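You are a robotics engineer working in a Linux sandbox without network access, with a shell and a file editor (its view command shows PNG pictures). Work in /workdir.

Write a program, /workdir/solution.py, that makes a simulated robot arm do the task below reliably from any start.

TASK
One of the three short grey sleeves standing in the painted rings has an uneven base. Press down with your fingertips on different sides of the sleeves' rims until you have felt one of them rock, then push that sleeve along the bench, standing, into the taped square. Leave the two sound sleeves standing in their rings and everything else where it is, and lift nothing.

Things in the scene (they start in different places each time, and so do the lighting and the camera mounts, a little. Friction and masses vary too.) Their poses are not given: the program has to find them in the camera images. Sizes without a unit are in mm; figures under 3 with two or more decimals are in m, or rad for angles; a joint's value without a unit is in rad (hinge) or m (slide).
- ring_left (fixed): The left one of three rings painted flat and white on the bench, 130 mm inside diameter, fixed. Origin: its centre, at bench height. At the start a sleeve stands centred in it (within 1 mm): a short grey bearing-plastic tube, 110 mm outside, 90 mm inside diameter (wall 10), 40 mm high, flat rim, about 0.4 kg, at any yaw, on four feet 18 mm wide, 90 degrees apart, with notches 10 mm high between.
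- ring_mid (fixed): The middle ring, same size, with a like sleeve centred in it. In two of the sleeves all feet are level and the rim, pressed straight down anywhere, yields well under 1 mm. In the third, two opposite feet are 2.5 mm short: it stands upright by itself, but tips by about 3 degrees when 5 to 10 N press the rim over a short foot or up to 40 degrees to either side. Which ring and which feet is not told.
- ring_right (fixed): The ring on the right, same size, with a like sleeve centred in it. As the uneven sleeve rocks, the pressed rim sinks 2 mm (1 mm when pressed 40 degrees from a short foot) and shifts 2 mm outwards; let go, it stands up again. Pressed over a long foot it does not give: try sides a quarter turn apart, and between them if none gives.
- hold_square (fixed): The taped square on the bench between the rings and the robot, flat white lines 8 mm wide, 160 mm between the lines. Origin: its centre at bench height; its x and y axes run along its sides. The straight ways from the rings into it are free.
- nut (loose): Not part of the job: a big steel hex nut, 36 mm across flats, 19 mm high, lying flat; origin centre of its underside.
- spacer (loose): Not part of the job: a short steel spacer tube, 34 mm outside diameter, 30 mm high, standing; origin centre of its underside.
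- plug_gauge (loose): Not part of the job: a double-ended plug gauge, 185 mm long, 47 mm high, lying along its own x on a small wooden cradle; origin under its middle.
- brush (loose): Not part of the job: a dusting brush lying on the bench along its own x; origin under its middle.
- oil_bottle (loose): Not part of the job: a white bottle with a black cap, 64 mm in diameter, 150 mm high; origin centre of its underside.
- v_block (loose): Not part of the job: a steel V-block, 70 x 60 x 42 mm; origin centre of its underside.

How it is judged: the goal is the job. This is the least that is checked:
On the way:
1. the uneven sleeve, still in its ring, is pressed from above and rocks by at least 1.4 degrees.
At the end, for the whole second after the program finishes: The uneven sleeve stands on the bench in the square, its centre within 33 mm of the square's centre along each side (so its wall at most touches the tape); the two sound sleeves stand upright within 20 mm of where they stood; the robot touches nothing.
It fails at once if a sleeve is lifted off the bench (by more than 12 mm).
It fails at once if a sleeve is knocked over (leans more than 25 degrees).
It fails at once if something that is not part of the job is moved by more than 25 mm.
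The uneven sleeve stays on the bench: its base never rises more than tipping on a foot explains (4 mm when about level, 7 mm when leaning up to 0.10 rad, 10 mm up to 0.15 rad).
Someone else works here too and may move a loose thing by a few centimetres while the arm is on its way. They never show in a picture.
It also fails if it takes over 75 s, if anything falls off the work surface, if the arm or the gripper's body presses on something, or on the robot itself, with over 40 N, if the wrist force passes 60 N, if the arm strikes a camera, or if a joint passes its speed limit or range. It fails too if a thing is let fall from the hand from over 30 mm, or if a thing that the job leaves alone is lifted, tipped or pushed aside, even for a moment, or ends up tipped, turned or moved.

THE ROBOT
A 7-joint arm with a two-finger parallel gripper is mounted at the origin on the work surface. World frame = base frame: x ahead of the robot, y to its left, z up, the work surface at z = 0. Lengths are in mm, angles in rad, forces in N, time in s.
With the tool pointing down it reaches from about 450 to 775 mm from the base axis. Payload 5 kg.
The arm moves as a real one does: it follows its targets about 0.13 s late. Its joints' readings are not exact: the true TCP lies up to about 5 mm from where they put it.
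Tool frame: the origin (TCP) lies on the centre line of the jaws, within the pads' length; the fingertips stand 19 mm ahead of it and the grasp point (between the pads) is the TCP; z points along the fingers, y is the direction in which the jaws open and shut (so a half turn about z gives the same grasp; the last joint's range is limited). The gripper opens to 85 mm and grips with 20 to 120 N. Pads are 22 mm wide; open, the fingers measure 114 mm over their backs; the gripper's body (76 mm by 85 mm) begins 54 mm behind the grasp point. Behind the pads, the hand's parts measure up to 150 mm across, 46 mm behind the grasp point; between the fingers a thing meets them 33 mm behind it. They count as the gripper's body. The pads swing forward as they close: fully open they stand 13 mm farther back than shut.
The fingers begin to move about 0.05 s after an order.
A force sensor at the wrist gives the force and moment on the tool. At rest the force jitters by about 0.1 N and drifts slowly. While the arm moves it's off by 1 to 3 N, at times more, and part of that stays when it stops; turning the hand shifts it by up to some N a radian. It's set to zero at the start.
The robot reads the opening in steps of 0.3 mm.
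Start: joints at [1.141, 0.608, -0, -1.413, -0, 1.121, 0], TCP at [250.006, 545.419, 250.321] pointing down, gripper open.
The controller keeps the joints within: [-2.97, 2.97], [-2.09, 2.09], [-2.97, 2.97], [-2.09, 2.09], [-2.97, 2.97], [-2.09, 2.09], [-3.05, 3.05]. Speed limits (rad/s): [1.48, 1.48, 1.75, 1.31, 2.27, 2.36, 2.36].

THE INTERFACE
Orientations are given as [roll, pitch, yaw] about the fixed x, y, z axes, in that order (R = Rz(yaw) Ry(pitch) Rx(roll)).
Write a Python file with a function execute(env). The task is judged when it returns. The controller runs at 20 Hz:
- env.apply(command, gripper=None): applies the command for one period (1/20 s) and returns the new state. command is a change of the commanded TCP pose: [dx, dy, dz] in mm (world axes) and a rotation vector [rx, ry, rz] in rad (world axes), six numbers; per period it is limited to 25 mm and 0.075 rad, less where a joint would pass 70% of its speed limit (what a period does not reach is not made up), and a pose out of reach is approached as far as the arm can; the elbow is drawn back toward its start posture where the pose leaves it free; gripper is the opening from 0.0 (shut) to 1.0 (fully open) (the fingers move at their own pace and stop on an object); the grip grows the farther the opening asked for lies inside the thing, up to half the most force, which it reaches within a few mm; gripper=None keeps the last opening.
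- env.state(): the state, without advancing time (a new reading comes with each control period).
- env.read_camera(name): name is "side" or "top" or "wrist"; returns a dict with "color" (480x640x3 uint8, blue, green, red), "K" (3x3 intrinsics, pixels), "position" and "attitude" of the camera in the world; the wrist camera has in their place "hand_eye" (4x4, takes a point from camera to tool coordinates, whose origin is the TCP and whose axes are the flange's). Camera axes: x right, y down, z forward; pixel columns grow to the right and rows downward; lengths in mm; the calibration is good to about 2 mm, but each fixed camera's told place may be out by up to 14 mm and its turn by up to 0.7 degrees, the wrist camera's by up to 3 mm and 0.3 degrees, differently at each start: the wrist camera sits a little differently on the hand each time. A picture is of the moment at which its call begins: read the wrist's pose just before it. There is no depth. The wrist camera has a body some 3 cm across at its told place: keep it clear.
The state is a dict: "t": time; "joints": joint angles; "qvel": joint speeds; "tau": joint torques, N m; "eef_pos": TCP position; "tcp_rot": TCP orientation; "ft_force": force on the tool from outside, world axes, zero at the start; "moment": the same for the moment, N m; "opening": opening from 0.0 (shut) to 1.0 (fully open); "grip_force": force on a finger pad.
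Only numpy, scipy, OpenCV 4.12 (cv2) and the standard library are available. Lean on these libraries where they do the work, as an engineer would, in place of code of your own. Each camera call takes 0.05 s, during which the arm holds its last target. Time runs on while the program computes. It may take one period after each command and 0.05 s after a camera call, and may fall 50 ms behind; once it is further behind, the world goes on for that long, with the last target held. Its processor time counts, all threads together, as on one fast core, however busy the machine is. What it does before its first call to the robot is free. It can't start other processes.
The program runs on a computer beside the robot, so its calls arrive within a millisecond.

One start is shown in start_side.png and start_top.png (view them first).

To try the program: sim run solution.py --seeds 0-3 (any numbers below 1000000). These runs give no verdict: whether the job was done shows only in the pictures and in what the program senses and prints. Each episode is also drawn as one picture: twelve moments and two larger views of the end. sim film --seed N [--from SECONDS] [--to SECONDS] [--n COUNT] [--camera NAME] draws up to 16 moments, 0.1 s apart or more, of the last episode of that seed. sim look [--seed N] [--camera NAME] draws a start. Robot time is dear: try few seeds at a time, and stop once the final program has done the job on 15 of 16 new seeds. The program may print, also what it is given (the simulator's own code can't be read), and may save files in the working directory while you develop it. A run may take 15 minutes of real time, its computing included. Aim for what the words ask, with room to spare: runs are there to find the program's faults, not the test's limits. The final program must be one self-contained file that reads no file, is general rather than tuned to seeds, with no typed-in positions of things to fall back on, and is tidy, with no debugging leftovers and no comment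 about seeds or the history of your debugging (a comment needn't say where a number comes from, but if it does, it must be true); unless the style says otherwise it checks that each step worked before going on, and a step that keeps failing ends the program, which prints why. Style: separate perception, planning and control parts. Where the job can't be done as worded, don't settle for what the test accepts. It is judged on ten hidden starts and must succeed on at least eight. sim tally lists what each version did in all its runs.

View /workdir/start_side.png

View /workdir/start_top.png

```bash
cd /workdir; ls -la; sim --help; sim run --help; sim look --help; nproc; python3 -c "import cv2,scipy;print(cv2.__version__,scipy.__version__)"
```

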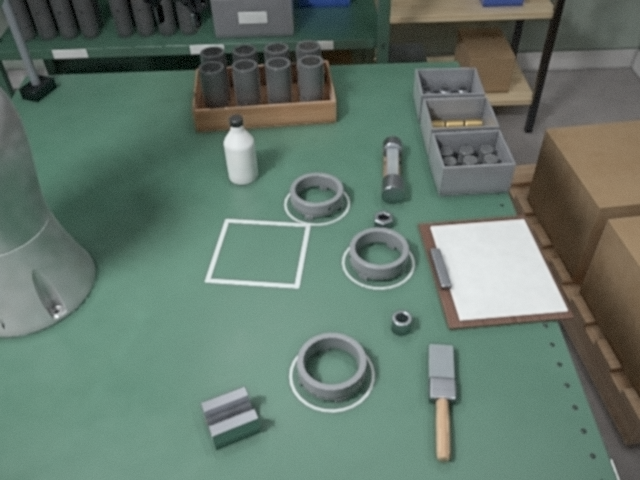

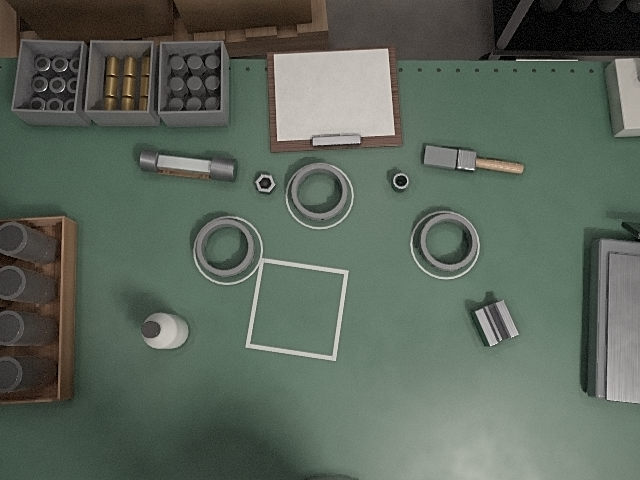

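```text
total 844
drwxr-xr-x  3 agent agent   4096 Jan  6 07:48 .
drwxr-xr-x 23 root  root    4096 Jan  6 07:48 ..
drwxr-xr-x  2 agent agent   4096 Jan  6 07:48 pics
-rw-r--r--  1 agent agent 403153 Jan  1  1970 start_side.png
-rw-r--r--  1 agent agent 444306 Jan  1  1970 start_top.png
usage: sim [-h] {run,look,film,tally} ...

positional arguments:
  {run,look,film,tally}

options:
  -h, --help            show this help message and exit
usage: sim run [-h] [--seeds SEEDS] [--film] program

positional arguments:
  program

options:
  -h, --help     show this help message and exit
  --seeds SEEDS
  --film
usage: sim look [-h] [--seed SEED] [--camera CAMERA]

options:
  -h, --help       show this help message and exit
  --seed SEED
  --camera CAMERA
4
4.12.0 1.16.1
```

```bash
cd /workdir; for s in 1 2 3 4 5 6; do sim look --seed $s --camera top; done; sim look --seed 1 --camera wrist; sim look --seed 1; ls pics; sim tally
```

```text
picture: /workdir/pics/look_1.png
picture: /workdir/pics/look_2.png
picture: /workdir/pics/look_3.png
picture: /workdir/pics/look_4.png
picture: /workdir/pics/look_5.png
picture: /workdir/pics/look_6.png
picture: /workdir/pics/look_7.png
picture: /workdir/pics/look_8.png
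look_1.png
look_2.png
look_3.png
look_4.png
look_5.png
look_6.png
look_7.png
look_8.png
no runs yet
```

```bash
cd /workdir; python3 -c "
import cv2,numpy as np
I=[cv2.imread(f'pics/look_{i}.png') for i in range(1,9)]
print([i.shape for i in I])
cv2.imwrite('m.png',np.vstack([np.hstack(I[0:3]),np.hstack(I[3:6])]))"
```

View /workdir/m.png

View /workdir/pics/look_7.png

View /workdir/pics/look_8.png

```text
[(480, 640, 3), (480, 640, 3), (480, 640, 3), (480, 640, 3), (480, 640, 3), (480, 640, 3), (480, 640, 3), (480, 640, 3)]
```

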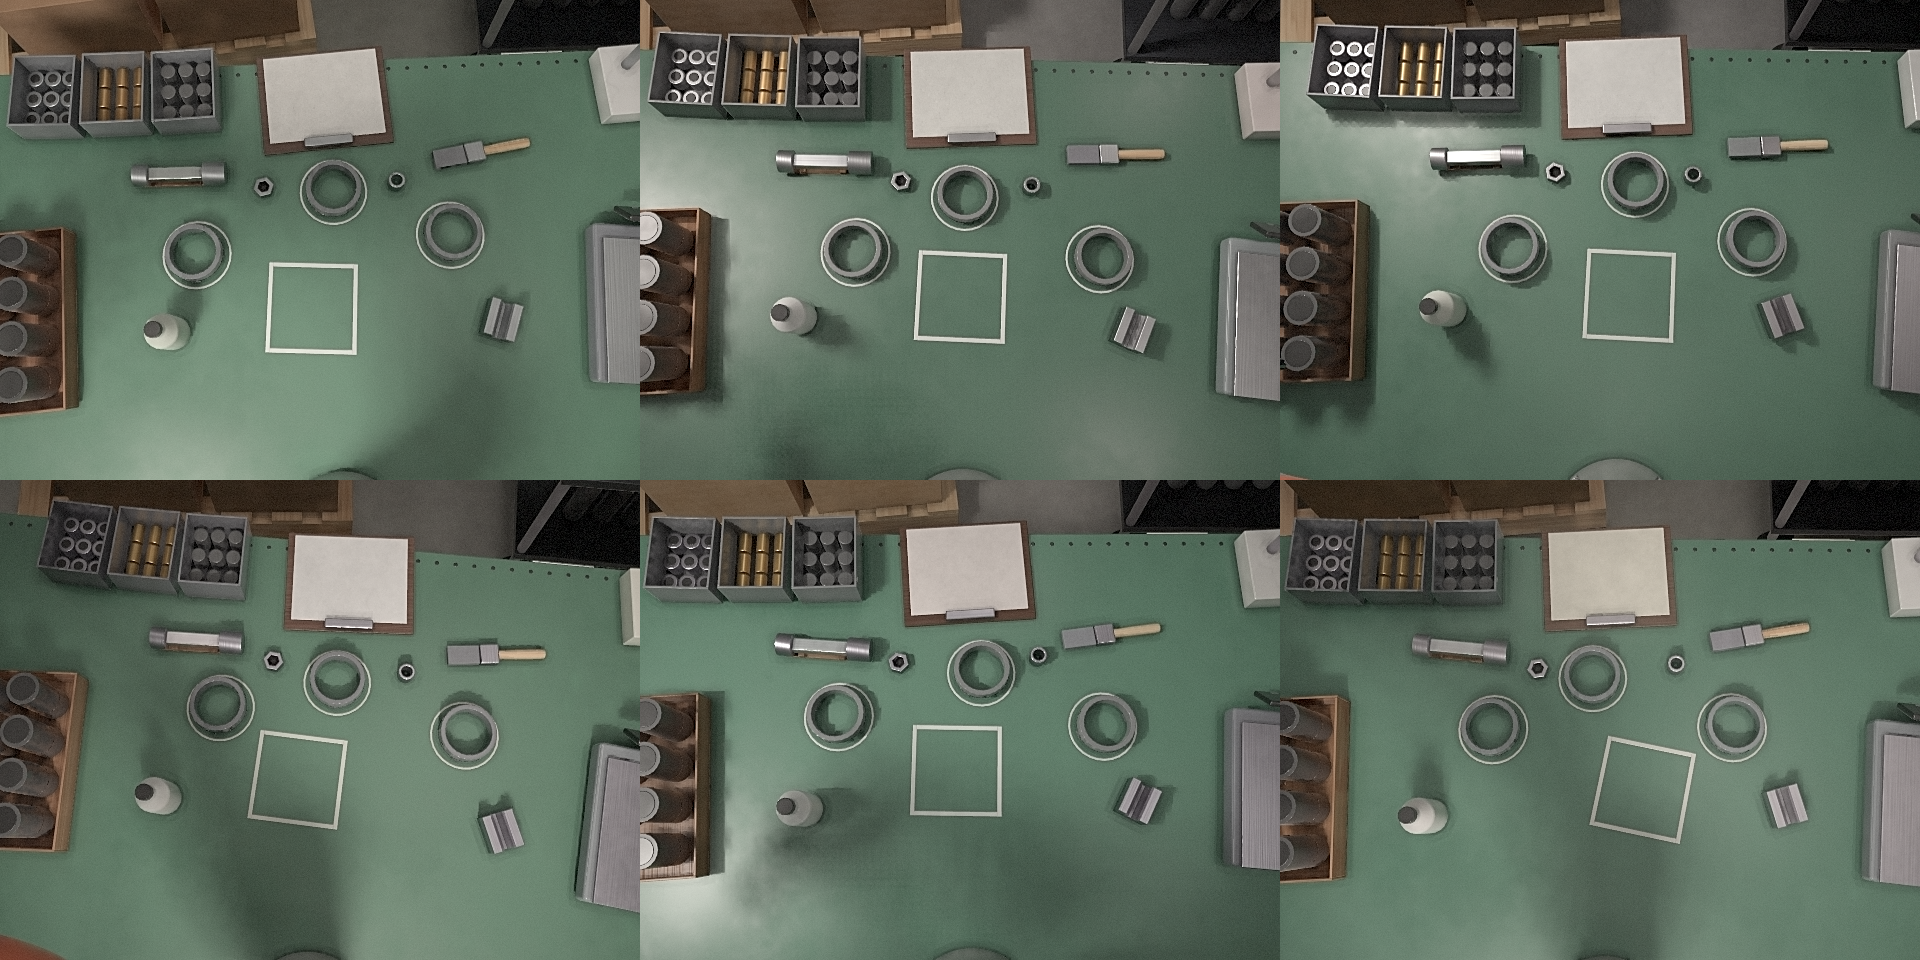

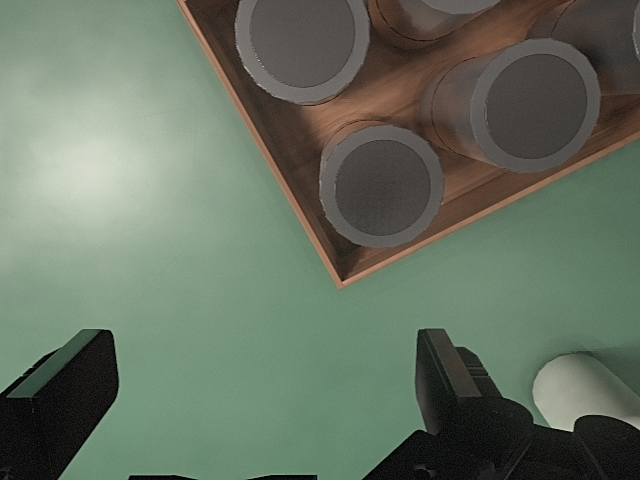

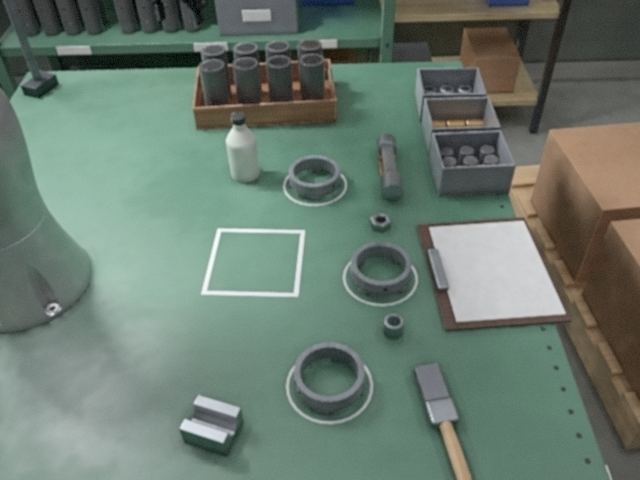

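```bash
cd /workdir; mkdir -p data; cat > grab.py <<'E'
import pickle,time,numpy as np
def execute(env):
    d={'s':env.state()}
    for c in('top','side','wrist'): d[c]=env.read_camera(c)
    np.set_printoptions(precision=3,suppress=True)
    print(d['s'])
    for c in('top','side','wrist'): print(c,{k:v for k,v in d[c].items() if k!='color'})
    pickle.dump(d,open('data/g_%d.pkl'%(time.time()*1000),'wb'))
E
time sim run grab.py --seeds 0-2; ls data
```

```text
seed 0: ran (1.45 s)
  peaks (forces smoothed over 0.04 s; joint_speed as a share of its limit): {'wrist_N': 0.02, 'joint_speed': 0.0}
  printed:
    {'t': 0.0, 'joints': array([ 1.141,  0.608,  0.   , -1.413, -0.   ,  1.121,  0.   ]), 'qvel': array([-0.004, -0.002, -0.003, -0.   ,  0.002,  0.005,  0.001]), 'tau': array([ -0.009, -58.275,  -0.543,  23.824,  -0.643,   0.014,   0.006]), 'eef_pos': array([250.006, 545.425, 250.324]), 'tcp_rot': array([-3.142, -0.   ,  1.141]), 'ft_force': array([0., 0., 0.]), 'moment': array([-0.003, -0.002, -0.004]), 'grip_force': 0.0, 'opening': 1.001592505854801}
    top {'K': array([[599.922,   0.   , 328.516],
           [  0.   , 599.922, 235.37 ],
           [  0.   ,   0.   ,   1.   ]]), 'position': array([ 345.835,   -0.375, 1159.426]), 'attitude': array([-2.95 , -0.001, -1.584])}
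    side {'K': array([[626.179,   0.   , 324.401],
           [  0.   , 626.179, 255.769],
           [  0.   ,   0.   ,   1.   ]]), 'position': array([ 561.067, -816.203,  824.864]), 'attitude': array([-2.341, -0.001,  0.006])}
    wrist {'K': array([[497.867,   0.   , 324.976],
           [  0.   , 497.867, 247.523],
           [  0.   ,   0.   ,   1.   ]]), 'hand_eye': array([[   0.001,   -0.964,   -0.265,   67.115],
           [   1.   ,    0.001,   -0.001,   15.456],
           [   0.001,   -0.265,    0.964, -123.327],
           [   0.   ,    0.   ,    0.   ,    1.   ]])}
seed 1: ran (1.45 s)
  peaks (forces smoothed over 0.04 s; joint_speed as a share of its limit): {'wrist_N': 0.02, 'joint_speed': 0.0}
  printed:
    {'t': 0.0, 'joints': array([ 1.141,  0.608,  0.   , -1.413,  0.   ,  1.121, -0.   ]), 'qvel': array([-0.003, -0.   ,  0.004,  0.003,  0.002,  0.002,  0.002]), 'tau': array([ -0.008, -58.269,  -0.539,  23.832,  -0.637,   0.016,   0.006]), 'eef_pos': array([250.003, 545.417, 250.318]), 'tcp_rot': array([-3.142,  0.   ,  1.141]), 'ft_force': array([0., 0., 0.]), 'moment': array([ 0.004, -0.009,  0.003]), 'grip_force': 0.0, 'opening': 1.001592505854801}
    top {'K': array([[599.922,   0.   , 328.516],
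           [  0.   , 599.922, 235.37 ],
           [  0.   ,   0.   ,   1.   ]]), 'position': array([ 318.434,   13.217, 1174.134]), 'attitude': array([-2.941,  0.014, -1.612])}
    side {'K': array([[626.179,   0.   , 324.401],
           [  0.   , 626.179, 255.769],
           [  0.   ,   0.   ,   1.   ]]), 'position': array([ 560.857, -802.705,  840.244]), 'attitude': array([-2.358,  0.023, -0.022])}
    wrist {'K': array([[497.867,   0.   , 324.976],
           [  0.   , 497.867, 247.523],
           [  0.   ,   0.   ,   1.   ]]), 'hand_eye': array([[   0.001,   -0.964,   -0.265,   67.115],
           [   1.   ,    0.001,   -0.001,   15.455],
           [   0.001,   -0.265,    0.964, -123.326],
           [   0.   ,    0.   ,    0.   ,    1.   ]])}
seed 2: ran (1.45 s)
  peaks (forces smoothed over 0.04 s; joint_speed as a share of its limit): {'wrist_N': 0.02, 'joint_speed': 0.0}
  printed:
    {'t': 0.0, 'joints': array([ 1.141,  0.608,  0.   , -1.413, -0.   ,  1.121,  0.   ]), 'qvel': array([ 0.002,  0.001,  0.002, -0.003,  0.002,  0.   ,  0.   ]), 'tau': array([ -0.009, -58.275,  -0.549,  23.824,  -0.642,   0.014,  -0.001]), 'eef_pos': array([249.999, 545.42 , 250.32 ]), 'tcp_rot': array([3.142, 0.   , 1.141]), 'ft_force': array([0., 0., 0.]), 'moment': array([ 0.001,  0.005, -0.003]), 'grip_force': 0.0, 'opening': 1.001592505854801}
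    top {'K': array([[599.922,   0.   , 328.516],
           [  0.   , 599.922, 235.37 ],
           [  0.   ,   0.   ,   1.   ]]), 'position': array([ 336.877,   26.347, 1188.381]), 'attitude': array([-2.943, -0.026, -1.558])}
    side {'K': array([[626.179,   0.   , 324.401],
           [  0.   , 626.179, 255.769],
           [  0.   ,   0.   ,   1.   ]]), 'position': array([ 559.343, -793.846,  863.415]), 'attitude': array([-2.379, -0.015, -0.009])}
    wrist {'K': array([[497.867,   0.   , 324.976],
           [  0.   , 497.867, 247.523],
           [  0.   ,   0.   ,   1.   ]]), 'hand_eye': array([[   0.001,   -0.964,   -0.265,   67.117],
           [   1.   ,    0.001,   -0.001,   15.453],
           [   0.001,   -0.265,    0.964, -123.324],
           [   0.   ,    0.   ,    0.   ,    1.   ]])}
3 run
g_1799221961006.pkl
g_1799221961100.pkl
g_1799221961791.pkl

real	0m4.271s
user	0m0.025s
sys	0m0.011s
```

```bash
cd /workdir; cat > p1.py <<'E'
import pickle,glob,numpy as np,cv2,time
from scipy.spatial.transform import Rotation as Rot
def rect(cam,x0,x1,y0,y1,res,z=0):
    R=Rot.from_euler('xyz',cam['attitude']).as_matrix();p=np.array(cam['position'])
    A=np.array([[0,res,x0],[res,0,y0],[0,0,z]])-np.outer(p,[0,0,1])
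    H=cam['K']@R.T@A
    return cv2.warpPerspective(cam['color'],H,(int((y1-y0)/res),int((x1-x0)/res)),flags=cv2.INTER_LINEAR|cv2.WARP_INVERSE_MAP)
o=[]
for f in sorted(glob.glob('data/g_*')):
    d=pickle.load(open(f,'rb'))
    a=rect(d['top'],250,850,-450,450,1.5);b=rect(d['side'],250,850,-450,450,1.5)
    t=cv2.morphologyEx(a.min(2),cv2.MORPH_TOPHAT,np.ones((9,9),np.uint8))
    o.append(np.hstack([a,b,cv2.cvtColor(cv2.convertScaleAbs(t,alpha=2),8)]))
cv2.imwrite('m.png',np.vstack(o))
E
python3 p1.py
```

View /workdir/m.png

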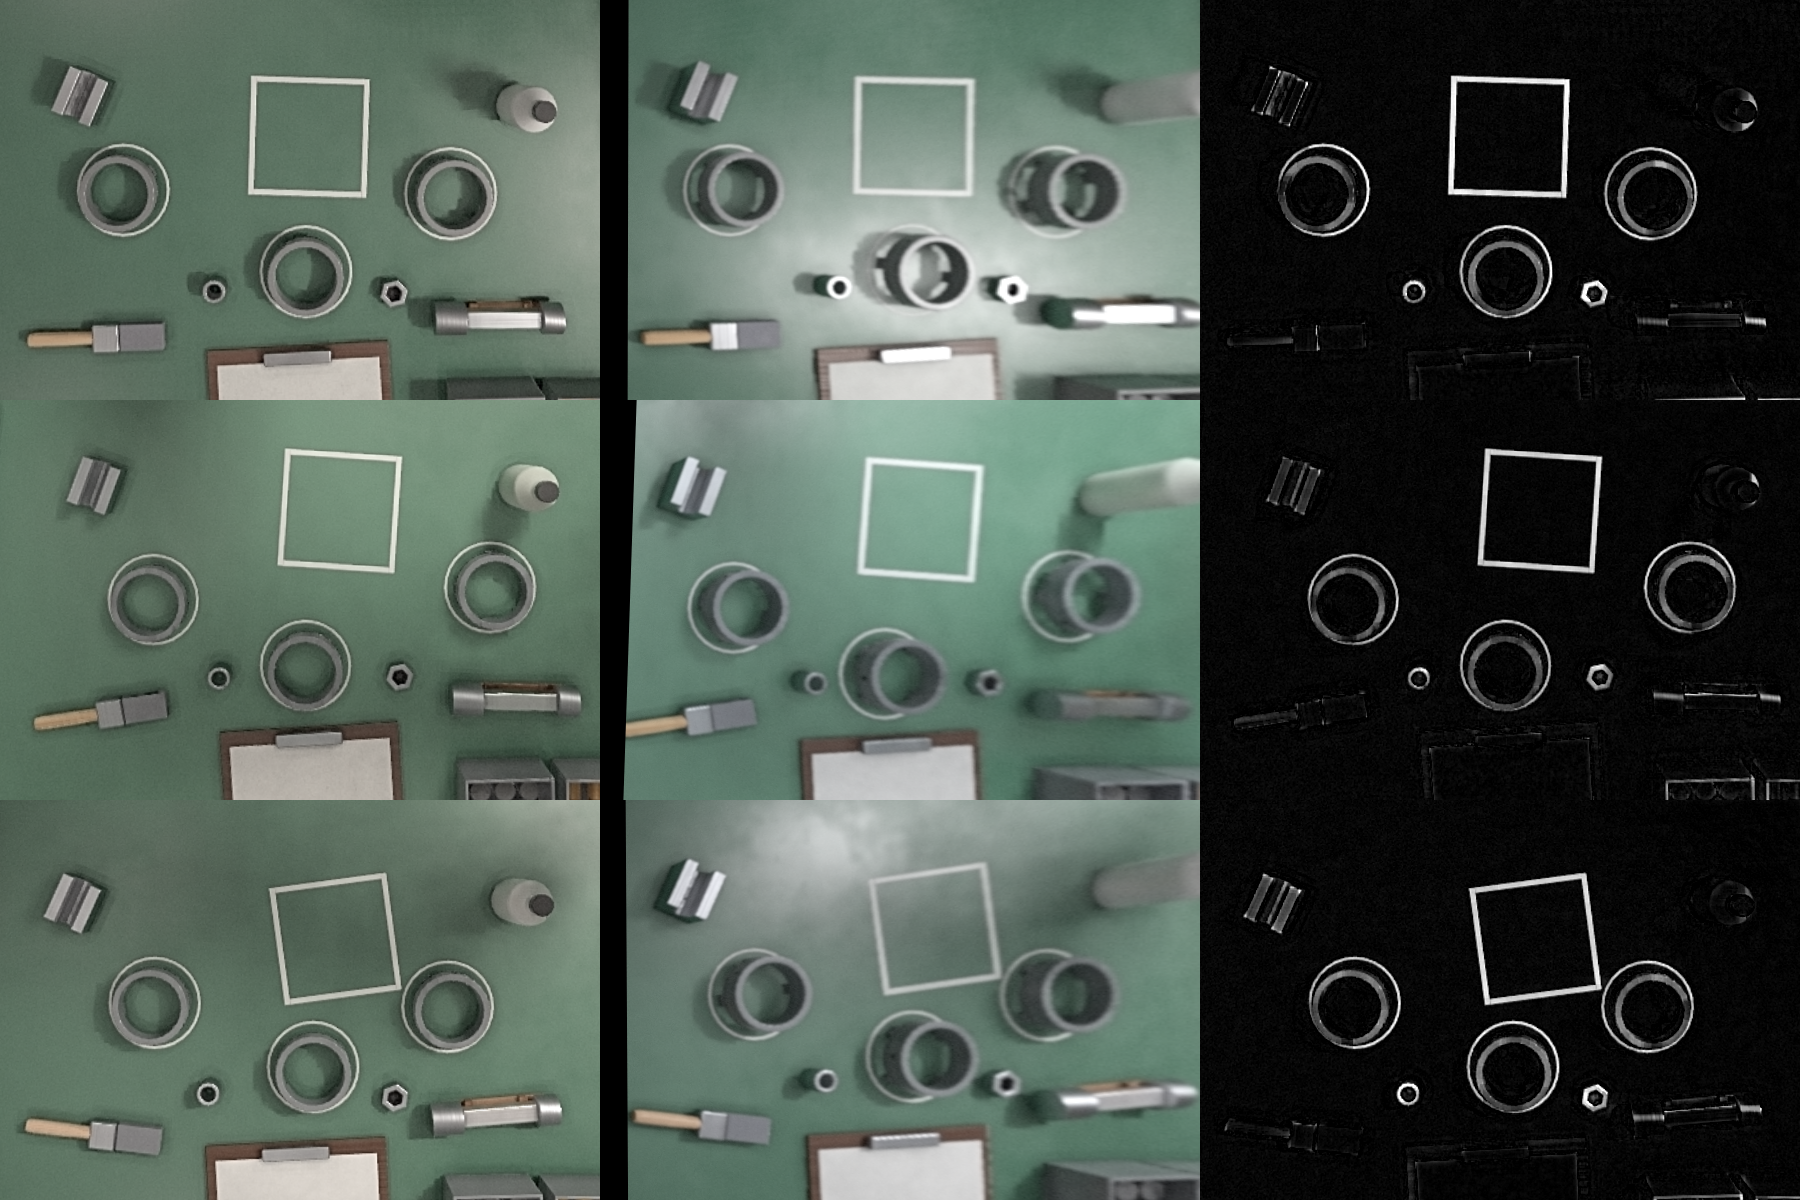

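```bash
cd /workdir; cat > rec.py <<'E'

import pickle as _pk, time as _tm
_exec = execute
class _Rec:
    def __init__(s, env): s.e=env; s.log=[]; s.pics=[]
    def state(s): return s.e.state()
    def apply(s, c, gripper=None):
        st=s.e.apply(c, gripper=gripper); s.log.append((np.array(c,float),st)); return st
    def read_camera(s, n):
        st=s.e.state(); p=s.e.read_camera(n); s.pics.append((n,st,p)); return p
def execute(env):
    r=_Rec(env)
    try: _exec(r)
    finally:
        r.read_camera('top'); r.read_camera('side')
        f='data/r_%d.pkl'%(_tm.time()*1000); print(f)
        _pk.dump((r.log,r.pics),open(f,'wb'))
E
cat > ex.py <<'E'
import numpy as np,cv2
from scipy.spatial.transform import Rotation as Rot
def rect(img,K,R,p,x0,y0,nx,ny,res,z=0):
    A=np.array([[res,0,x0],[0,res,y0],[0,0,z]])-np.outer(p,[0,0,1])
    return cv2.warpPerspective(img,K@R.T@A,(nx,ny),flags=cv2.INTER_LINEAR|cv2.WARP_INVERSE_MAP)
def rings(im,res,n):
    t=cv2.morphologyEx(im.min(2),cv2.MORPH_TOPHAT,np.ones((int(14/res)|1,)*2,np.uint8)).astype(np.float32)
    h=int(80/res);yy,xx=np.mgrid[-h:h+1,-h:h+1]*res;r=np.hypot(xx,yy)
    k=np.exp(-(r-67)**2/8).astype(np.float32);k2=np.exp(-(r-74)**2/8).astype(np.float32)
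    s=cv2.filter2D(t,-1,k/k.sum()-k2/k2.sum(),borderType=0);o=[]
    for i in range(n):
        _,m,_,l=cv2.minMaxLoc(s);o.append(np.array(l)*res);cv2.circle(s,l,int(110/res),0,-1);print('ring',m)
    return o
def execute(env):
    c=env.read_camera('top')
    im=rect(c['color'],c['K'],Rot.from_euler('xyz',c['attitude']).as_matrix(),c['position'],300,-450,250,450,2)
    R=sorted([r+[300,-450] for r in rings(im,2,3)],key=lambda r:-r[1]);print(R)
    def hold(n):
        for _ in range(n): env.apply(np.zeros(6),gripper=0)
    def move(p,yaw,v=200,st=6):
        s=env.state();d=np.array(p)-s['eef_pos']
        w=(Rot.from_euler('xyz',[np.pi,0,yaw])*Rot.from_euler('xyz',s['tcp_rot']).inv()).as_rotvec()
        n=int(max(np.linalg.norm(d)/v*20,np.linalg.norm(w)/.8*20,6))+1
        u=np.diff((1-np.cos(np.linspace(0,np.pi,n+1)))/2)
        for a in u: env.apply(np.r_[d,w]*a,gripper=0)
        hold(st);print('err',(env.state()['eef_pos']-p).round(2),env.state()['t'])
    for i,r in enumerate(R):
        yaw=np.arctan2(r[1],r[0]);u=np.array([np.cos(yaw),np.sin(yaw)])
        if i==0: move([*(r-25*u),240],yaw,st=3)
        move([*(r-25*u),190],yaw)
        s=env.state();c=env.read_camera('wrist');Rt=Rot.from_euler('xyz',s['tcp_rot']).as_matrix();he=np.array(c['hand_eye'])
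        im=rect(c['color'],c['K'],Rt@he[:3,:3],s['eef_pos']+Rt@he[:3,3],r[0]-120,r[1]-120,240,240,1)
        r=rings(im,1,1)[0]+r-120;print(r)
        for a in (-90,-45,0,45):
            q=r+50*np.array([np.cos(yaw+np.radians(a)),np.sin(yaw+np.radians(a))])
            move([*q,68],yaw,v=150,st=5)
            env.read_camera('wrist')
            f0=env.state()['ft_force'][2]
            for k in range(70):
                s=env.apply([0,0,-.3,0,0,0])
                if s['ft_force'][2]-f0>5: break
            hold(6);s=env.state();print(i,a,s['eef_pos'].round(2),s['ft_force'].round(2),f0)
            env.read_camera('wrist')
            for k in range(6): env.apply([0,0,1.5,0,0,0])
            hold(3)
        move(env.state()['eef_pos']+[0,0,60],yaw,st=2)
E
cat ex.py rec.py > dev.py; sim run dev.py --seeds 0
```

```text
seed 0: ran (44.15 s)
  peaks (forces smoothed over 0.04 s; joint_speed as a share of its limit): {'wrist_N': 24.24, 'joint_speed': 0.41}
  printed:
    ring 62.61389923095703
    ring 59.54558563232422
    ring 56.964202880859375
    [array([560, 220]), array([650,  20]), array([ 554, -218])]
    err [-0.29  0.31  0.  ] 2.45
    err [ 0.27 -0.33  0.14] 3.1
    ring 59.517154693603516
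    [547 222]
    err [-0.06  0.02  0.07] 4.3
    0 -90 [565.58 175.32  59.15] [-1.83 -3.91 18.39] -0.37979294186834744
    err [-0.26 -0.22  0.43] 7.3
    0 -45 [593.33 201.93  59.27] [-0.51 -3.88 19.89] -0.22265303616598753
    err [-0.09 -0.23  0.43] 10.4
    0 0 [593.88 240.06  61.43] [ 0.74 -4.45 12.58] -0.1518573953764742
    err [ 0.12 -0.17  0.47] 13.1
    0 45 [566.95 268.1   61.39] [-4.05  0.26 14.57] -0.03340784769406088
    err [ 0.34  0.14 -3.67] 15.65
    err [-0.4  -0.11  4.1 ] 17.3
    ring 60.02414321899414
    [640  22]
    err [-0.06  0.03  0.13] 18.55
    1 -90 [641.63 -28.26  61.49] [-6.67 -2.93 23.17] 0.4041486483551461
    err [-0.32 -0.09  0.42] 21.2
    1 -45 [676.6  -12.29  61.86] [-2.76 -0.74 15.9 ] 0.10906923489533239
    err [-0.16 -0.21  0.44] 23.85
    1 0 [690.33  23.53  61.85] [ 0.08 -1.15 12.43] -0.3746606458813486
    err [ 0.06 -0.19  0.47] 26.5
    1 45 [674.32  58.46  61.85] [-5.07 -0.97 17.83] -0.26596928895943606
    err [ 0.36  0.03 -3.63] 29.0
    err [-0.37  0.02  4.07] 30.9
    ring 63.75303649902344
    [ 548 -216]
    err [-0.06  0.06  0.14] 32.15
    2 -90 [ 529.7  -262.65   61.32] [-4.87  0.78 20.98] -0.003921388622897898
    err [-0.33  0.04  0.44] 34.8
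    2 -45 [ 568.15 -262.     61.54] [-1.97 -0.45 17.52] -0.1036534699651532
    err [-0.22 -0.11  0.45] 37.5
    2 0 [ 594.83 -234.48   61.53] [-0.59 -1.   15.32] -0.05908944218458456
    err [-0.01 -0.2   0.48] 40.2
    2 45 [ 593.95 -195.98   61.54] [-4.31  1.85 20.08] -0.20766362462648708
    err [ 0.34 -0.13 -3.67] 42.75
    data/r_1799222104583.pkl
seed 0 drawn, picture: /workdir/pics/film_4_0.png
1 run
```

```bash
cd /workdir; cat > an.py <<'E'
import pickle,sys,glob,numpy as np,cv2
log,pics=pickle.load(open(sorted(glob.glob('data/r_*'))[-1],'rb'))
zc=250.32;k=0
for c,s in log:
    zc+=c[2]
    if (4.2<s['t']<6.4 or 10.3<s['t']<12.3) : print('%.2f dz %.2f zc %.2f'%(s['t'],c[2],zc),s['eef_pos'].round(2),s['ft_force'].round(2))
W=[p['color'] for n,s,p in pics if n=='wrist']
cv2.imwrite('m.png',np.vstack([np.hstack([W[0],W[9],W[18]]),np.hstack([W[1],W[2],W[6]])]))
E
python3 an.py; python3 -c "import matplotlib"
```

View /workdir/m.png

```text
4.25 dz 0.00 zc 67.93 [565.15 175.53  68.26] [ 0.99 -0.39 -0.09]
4.30 dz 0.00 zc 67.93 [565.22 175.48  68.07] [ 0.95 -0.36 -0.23]
4.40 dz -0.30 zc 67.63 [565.28 175.46  67.95] [ 0.54 -0.31 -0.22]
4.45 dz -0.30 zc 67.33 [565.3  175.47  67.86] [ 0.81 -0.25 -0.43]
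4.50 dz -0.30 zc 67.03 [565.3  175.47  67.66] [ 0.88 -0.41 -0.13]
4.55 dz -0.30 zc 66.73 [565.3  175.48  67.41] [ 0.85 -0.21 -0.06]
4.60 dz -0.30 zc 66.43 [565.3  175.47  67.13] [ 0.79 -0.28 -0.13]
4.65 dz -0.30 zc 66.13 [565.3  175.47  66.85] [ 0.62 -0.36 -0.21]
4.70 dz -0.30 zc 65.83 [565.3  175.47  66.55] [ 0.38 -0.31  0.  ]
4.75 dz -0.30 zc 65.53 [565.3  175.47  66.25] [ 0.5  -0.64  0.11]
4.80 dz -0.30 zc 65.23 [565.3  175.47  65.95] [ 0.48 -0.37 -0.33]
4.85 dz -0.30 zc 64.93 [565.29 175.47  65.65] [ 0.58 -0.7  -0.3 ]
4.90 dz -0.30 zc 64.63 [565.3  175.47  65.35] [ 0.6  -0.37 -0.28]
4.95 dz -0.30 zc 64.33 [565.3  175.46  65.05] [ 0.6  -0.18 -0.36]
5.00 dz -0.30 zc 64.03 [565.3  175.47  64.75] [ 0.37 -0.4  -0.25]
5.05 dz -0.30 zc 63.73 [565.29 175.47  64.45] [ 0.38 -0.45 -0.16]
5.10 dz -0.30 zc 63.43 [565.3  175.46  64.15] [ 0.3  -0.45 -0.28]
5.15 dz -0.30 zc 63.13 [565.31 175.47  63.85] [ 0.08 -0.56 -0.35]
5.20 dz -0.30 zc 62.83 [565.3  175.47  63.55] [ 0.18 -0.73 -0.22]
5.25 dz -0.30 zc 62.53 [565.29 175.46  63.24] [ 0.23 -1.03  0.04]
5.30 dz -0.30 zc 62.23 [565.29 175.47  62.94] [ 0.67 -0.44 -0.24]
5.35 dz -0.30 zc 61.93 [565.3  175.47  62.65] [ 0.56 -0.18  0.19]
5.40 dz -0.30 zc 61.63 [565.29 175.47  62.34] [ 0.37 -0.19 -0.36]
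5.45 dz -0.30 zc 61.33 [565.3  175.47  62.05] [ 0.45 -0.53  0.05]
5.50 dz -0.30 zc 61.03 [565.3  175.47  61.75] [ 0.36 -0.6  -0.25]
5.55 dz -0.30 zc 60.73 [565.31 175.47  61.46] [ 1.25 -1.85  2.05]
5.60 dz -0.30 zc 60.43 [565.41 175.38  61.22] [ 1.21 -2.39  2.59]
5.65 dz -0.30 zc 60.13 [565.46 175.35  60.95] [ 1.21 -2.1   2.99]
5.70 dz -0.30 zc 59.83 [565.48 175.36  60.66] [ 1.45 -2.24  2.84]
5.75 dz -0.30 zc 59.53 [565.48 175.36  60.37] [ 1.81 -2.31  3.  ]
5.80 dz -0.30 zc 59.23 [565.5  175.35  60.07] [ 1.64 -2.02  2.85]
5.85 dz -0.30 zc 58.93 [565.49 175.35  59.77] [ 1.7  -1.93  2.73]
5.90 dz -0.30 zc 58.63 [565.48 175.36  59.47] [ 1.5  -2.45  5.26]
5.95 dz 0.00 zc 58.63 [565.53 175.35  59.29] [ 0.37 -3.39 11.97]
6.00 dz 0.00 zc 58.63 [565.56 175.32  59.2 ] [-0.7  -3.62 16.03]
6.05 dz 0.00 zc 58.63 [565.57 175.32  59.17] [-1.54 -3.94 17.4 ]
6.10 dz 0.00 zc 58.63 [565.59 175.32  59.16] [-1.7  -3.73 18.05]
6.15 dz 0.00 zc 58.63 [565.58 175.32  59.15] [-1.68 -4.03 18.14]
6.20 dz 0.00 zc 58.63 [565.58 175.32  59.15] [-1.83 -3.91 18.39]
6.30 dz 1.50 zc 60.13 [565.57 175.31  59.18] [-1.64 -3.87 16.68]
6.35 dz 1.50 zc 61.63 [565.52 175.32  59.5 ] [ 0.82 -2.13  4.55]
10.35 dz 0.00 zc 68.45 [593.43 239.77  68.42] [ 0.6  -0.52 -0.15]
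10.40 dz 0.00 zc 68.45 [593.45 240.06  68.43] [ 0.5  -0.21 -0.01]
10.50 dz -0.30 zc 68.15 [593.48 240.21  68.44] [ 0.66 -0.25  0.12]
10.55 dz -0.30 zc 67.85 [593.51 240.24  68.36] [ 0.71 -0.25  0.08]
10.60 dz -0.30 zc 67.55 [593.51 240.23  68.18] [ 0.87 -0.38  0.25]
10.65 dz -0.30 zc 67.25 [593.5  240.23  67.93] [ 0.84 -0.5   0.25]
10.70 dz -0.30 zc 66.95 [593.48 240.26  67.65] [ 1.   -0.41  0.19]
10.75 dz -0.30 zc 66.65 [593.48 240.28  67.36] [ 0.39 -0.42  0.21]
10.80 dz -0.30 zc 66.35 [593.47 240.28  67.06] [ 0.45 -0.5   0.07]
10.85 dz -0.30 zc 66.05 [593.48 240.26  66.77] [ 0.45 -0.35  0.14]
10.90 dz -0.30 zc 65.75 [593.48 240.26  66.46] [ 0.71 -0.24  0.26]
10.95 dz -0.30 zc 65.45 [593.48 240.27  66.17] [ 0.7  -0.32 -0.09]
11.00 dz -0.30 zc 65.15 [593.48 240.27  65.87] [ 0.85 -0.25 -0.42]
11.05 dz -0.30 zc 64.85 [593.48 240.27  65.57] [ 0.85 -0.3  -0.19]
11.10 dz -0.30 zc 64.55 [593.48 240.27  65.27] [ 0.52 -0.75 -0.29]
11.15 dz -0.30 zc 64.25 [593.49 240.27  64.97] [ 0.32 -0.43 -0.52]
11.20 dz -0.30 zc 63.95 [593.49 240.27  64.67] [ 0.33 -0.29 -0.51]
11.25 dz -0.30 zc 63.65 [593.48 240.27  64.37] [ 0.32 -0.5  -0.35]
11.30 dz -0.30 zc 63.35 [593.48 240.27  64.07] [ 0.12 -0.59 -0.25]
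11.35 dz -0.30 zc 63.05 [593.48 240.27  63.77] [ 0.04 -0.38 -0.44]
11.40 dz -0.30 zc 62.75 [593.48 240.27  63.46] [ 0.19 -0.5  -0.21]
11.45 dz -0.30 zc 62.45 [593.48 240.26  63.17] [ 0.28 -0.42 -0.57]
11.50 dz -0.30 zc 62.15 [593.49 240.26  62.87] [ 0.29 -0.31 -0.71]
11.55 dz -0.30 zc 61.85 [593.48 240.26  62.57] [ 0.57 -0.11 -0.23]
11.60 dz -0.30 zc 61.55 [593.48 240.26  62.26] [ 0.33 -0.26 -0.15]
11.65 dz -0.30 zc 61.25 [593.48 240.26  61.97] [ 0.51 -0.18  0.13]
11.70 dz -0.30 zc 60.95 [593.55 240.24  61.74] [ 0.45 -2.58  6.  ]
11.75 dz 0.00 zc 60.95 [593.66 240.13  61.59] [ 0.56 -4.28  9.94]
11.80 dz 0.00 zc 60.95 [593.76 240.06  61.5 ] [ 0.54 -4.77 12.07]
11.85 dz 0.00 zc 60.95 [593.83 240.04  61.45] [ 0.65 -4.38 11.93]
11.90 dz 0.00 zc 60.95 [593.87 240.05  61.44] [ 0.84 -4.46 12.17]
11.95 dz 0.00 zc 60.95 [593.87 240.05  61.43] [ 0.85 -4.48 12.21]
12.00 dz 0.00 zc 60.95 [593.88 240.06  61.43] [ 0.74 -4.45 12.58]
12.10 dz 1.50 zc 62.45 [593.86 240.05  61.45] [ 0.8  -4.31 10.94]
12.15 dz 1.50 zc 63.95 [593.72 240.1   61.75] [ 0.73 -0.88  1.49]
12.20 dz 1.50 zc 65.45 [593.5  240.23  62.44] [ 0.66 -0.35 -0.44]
12.25 dz 1.50 zc 66.95 [593.46 240.25  63.6 ] [ 0.49  0.22 -0.29]
Traceback (most recent call last):
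  File "<string>", line 1, in <module>
    import matplotlib
ModuleNotFoundError: No module named 'matplotlib'
```

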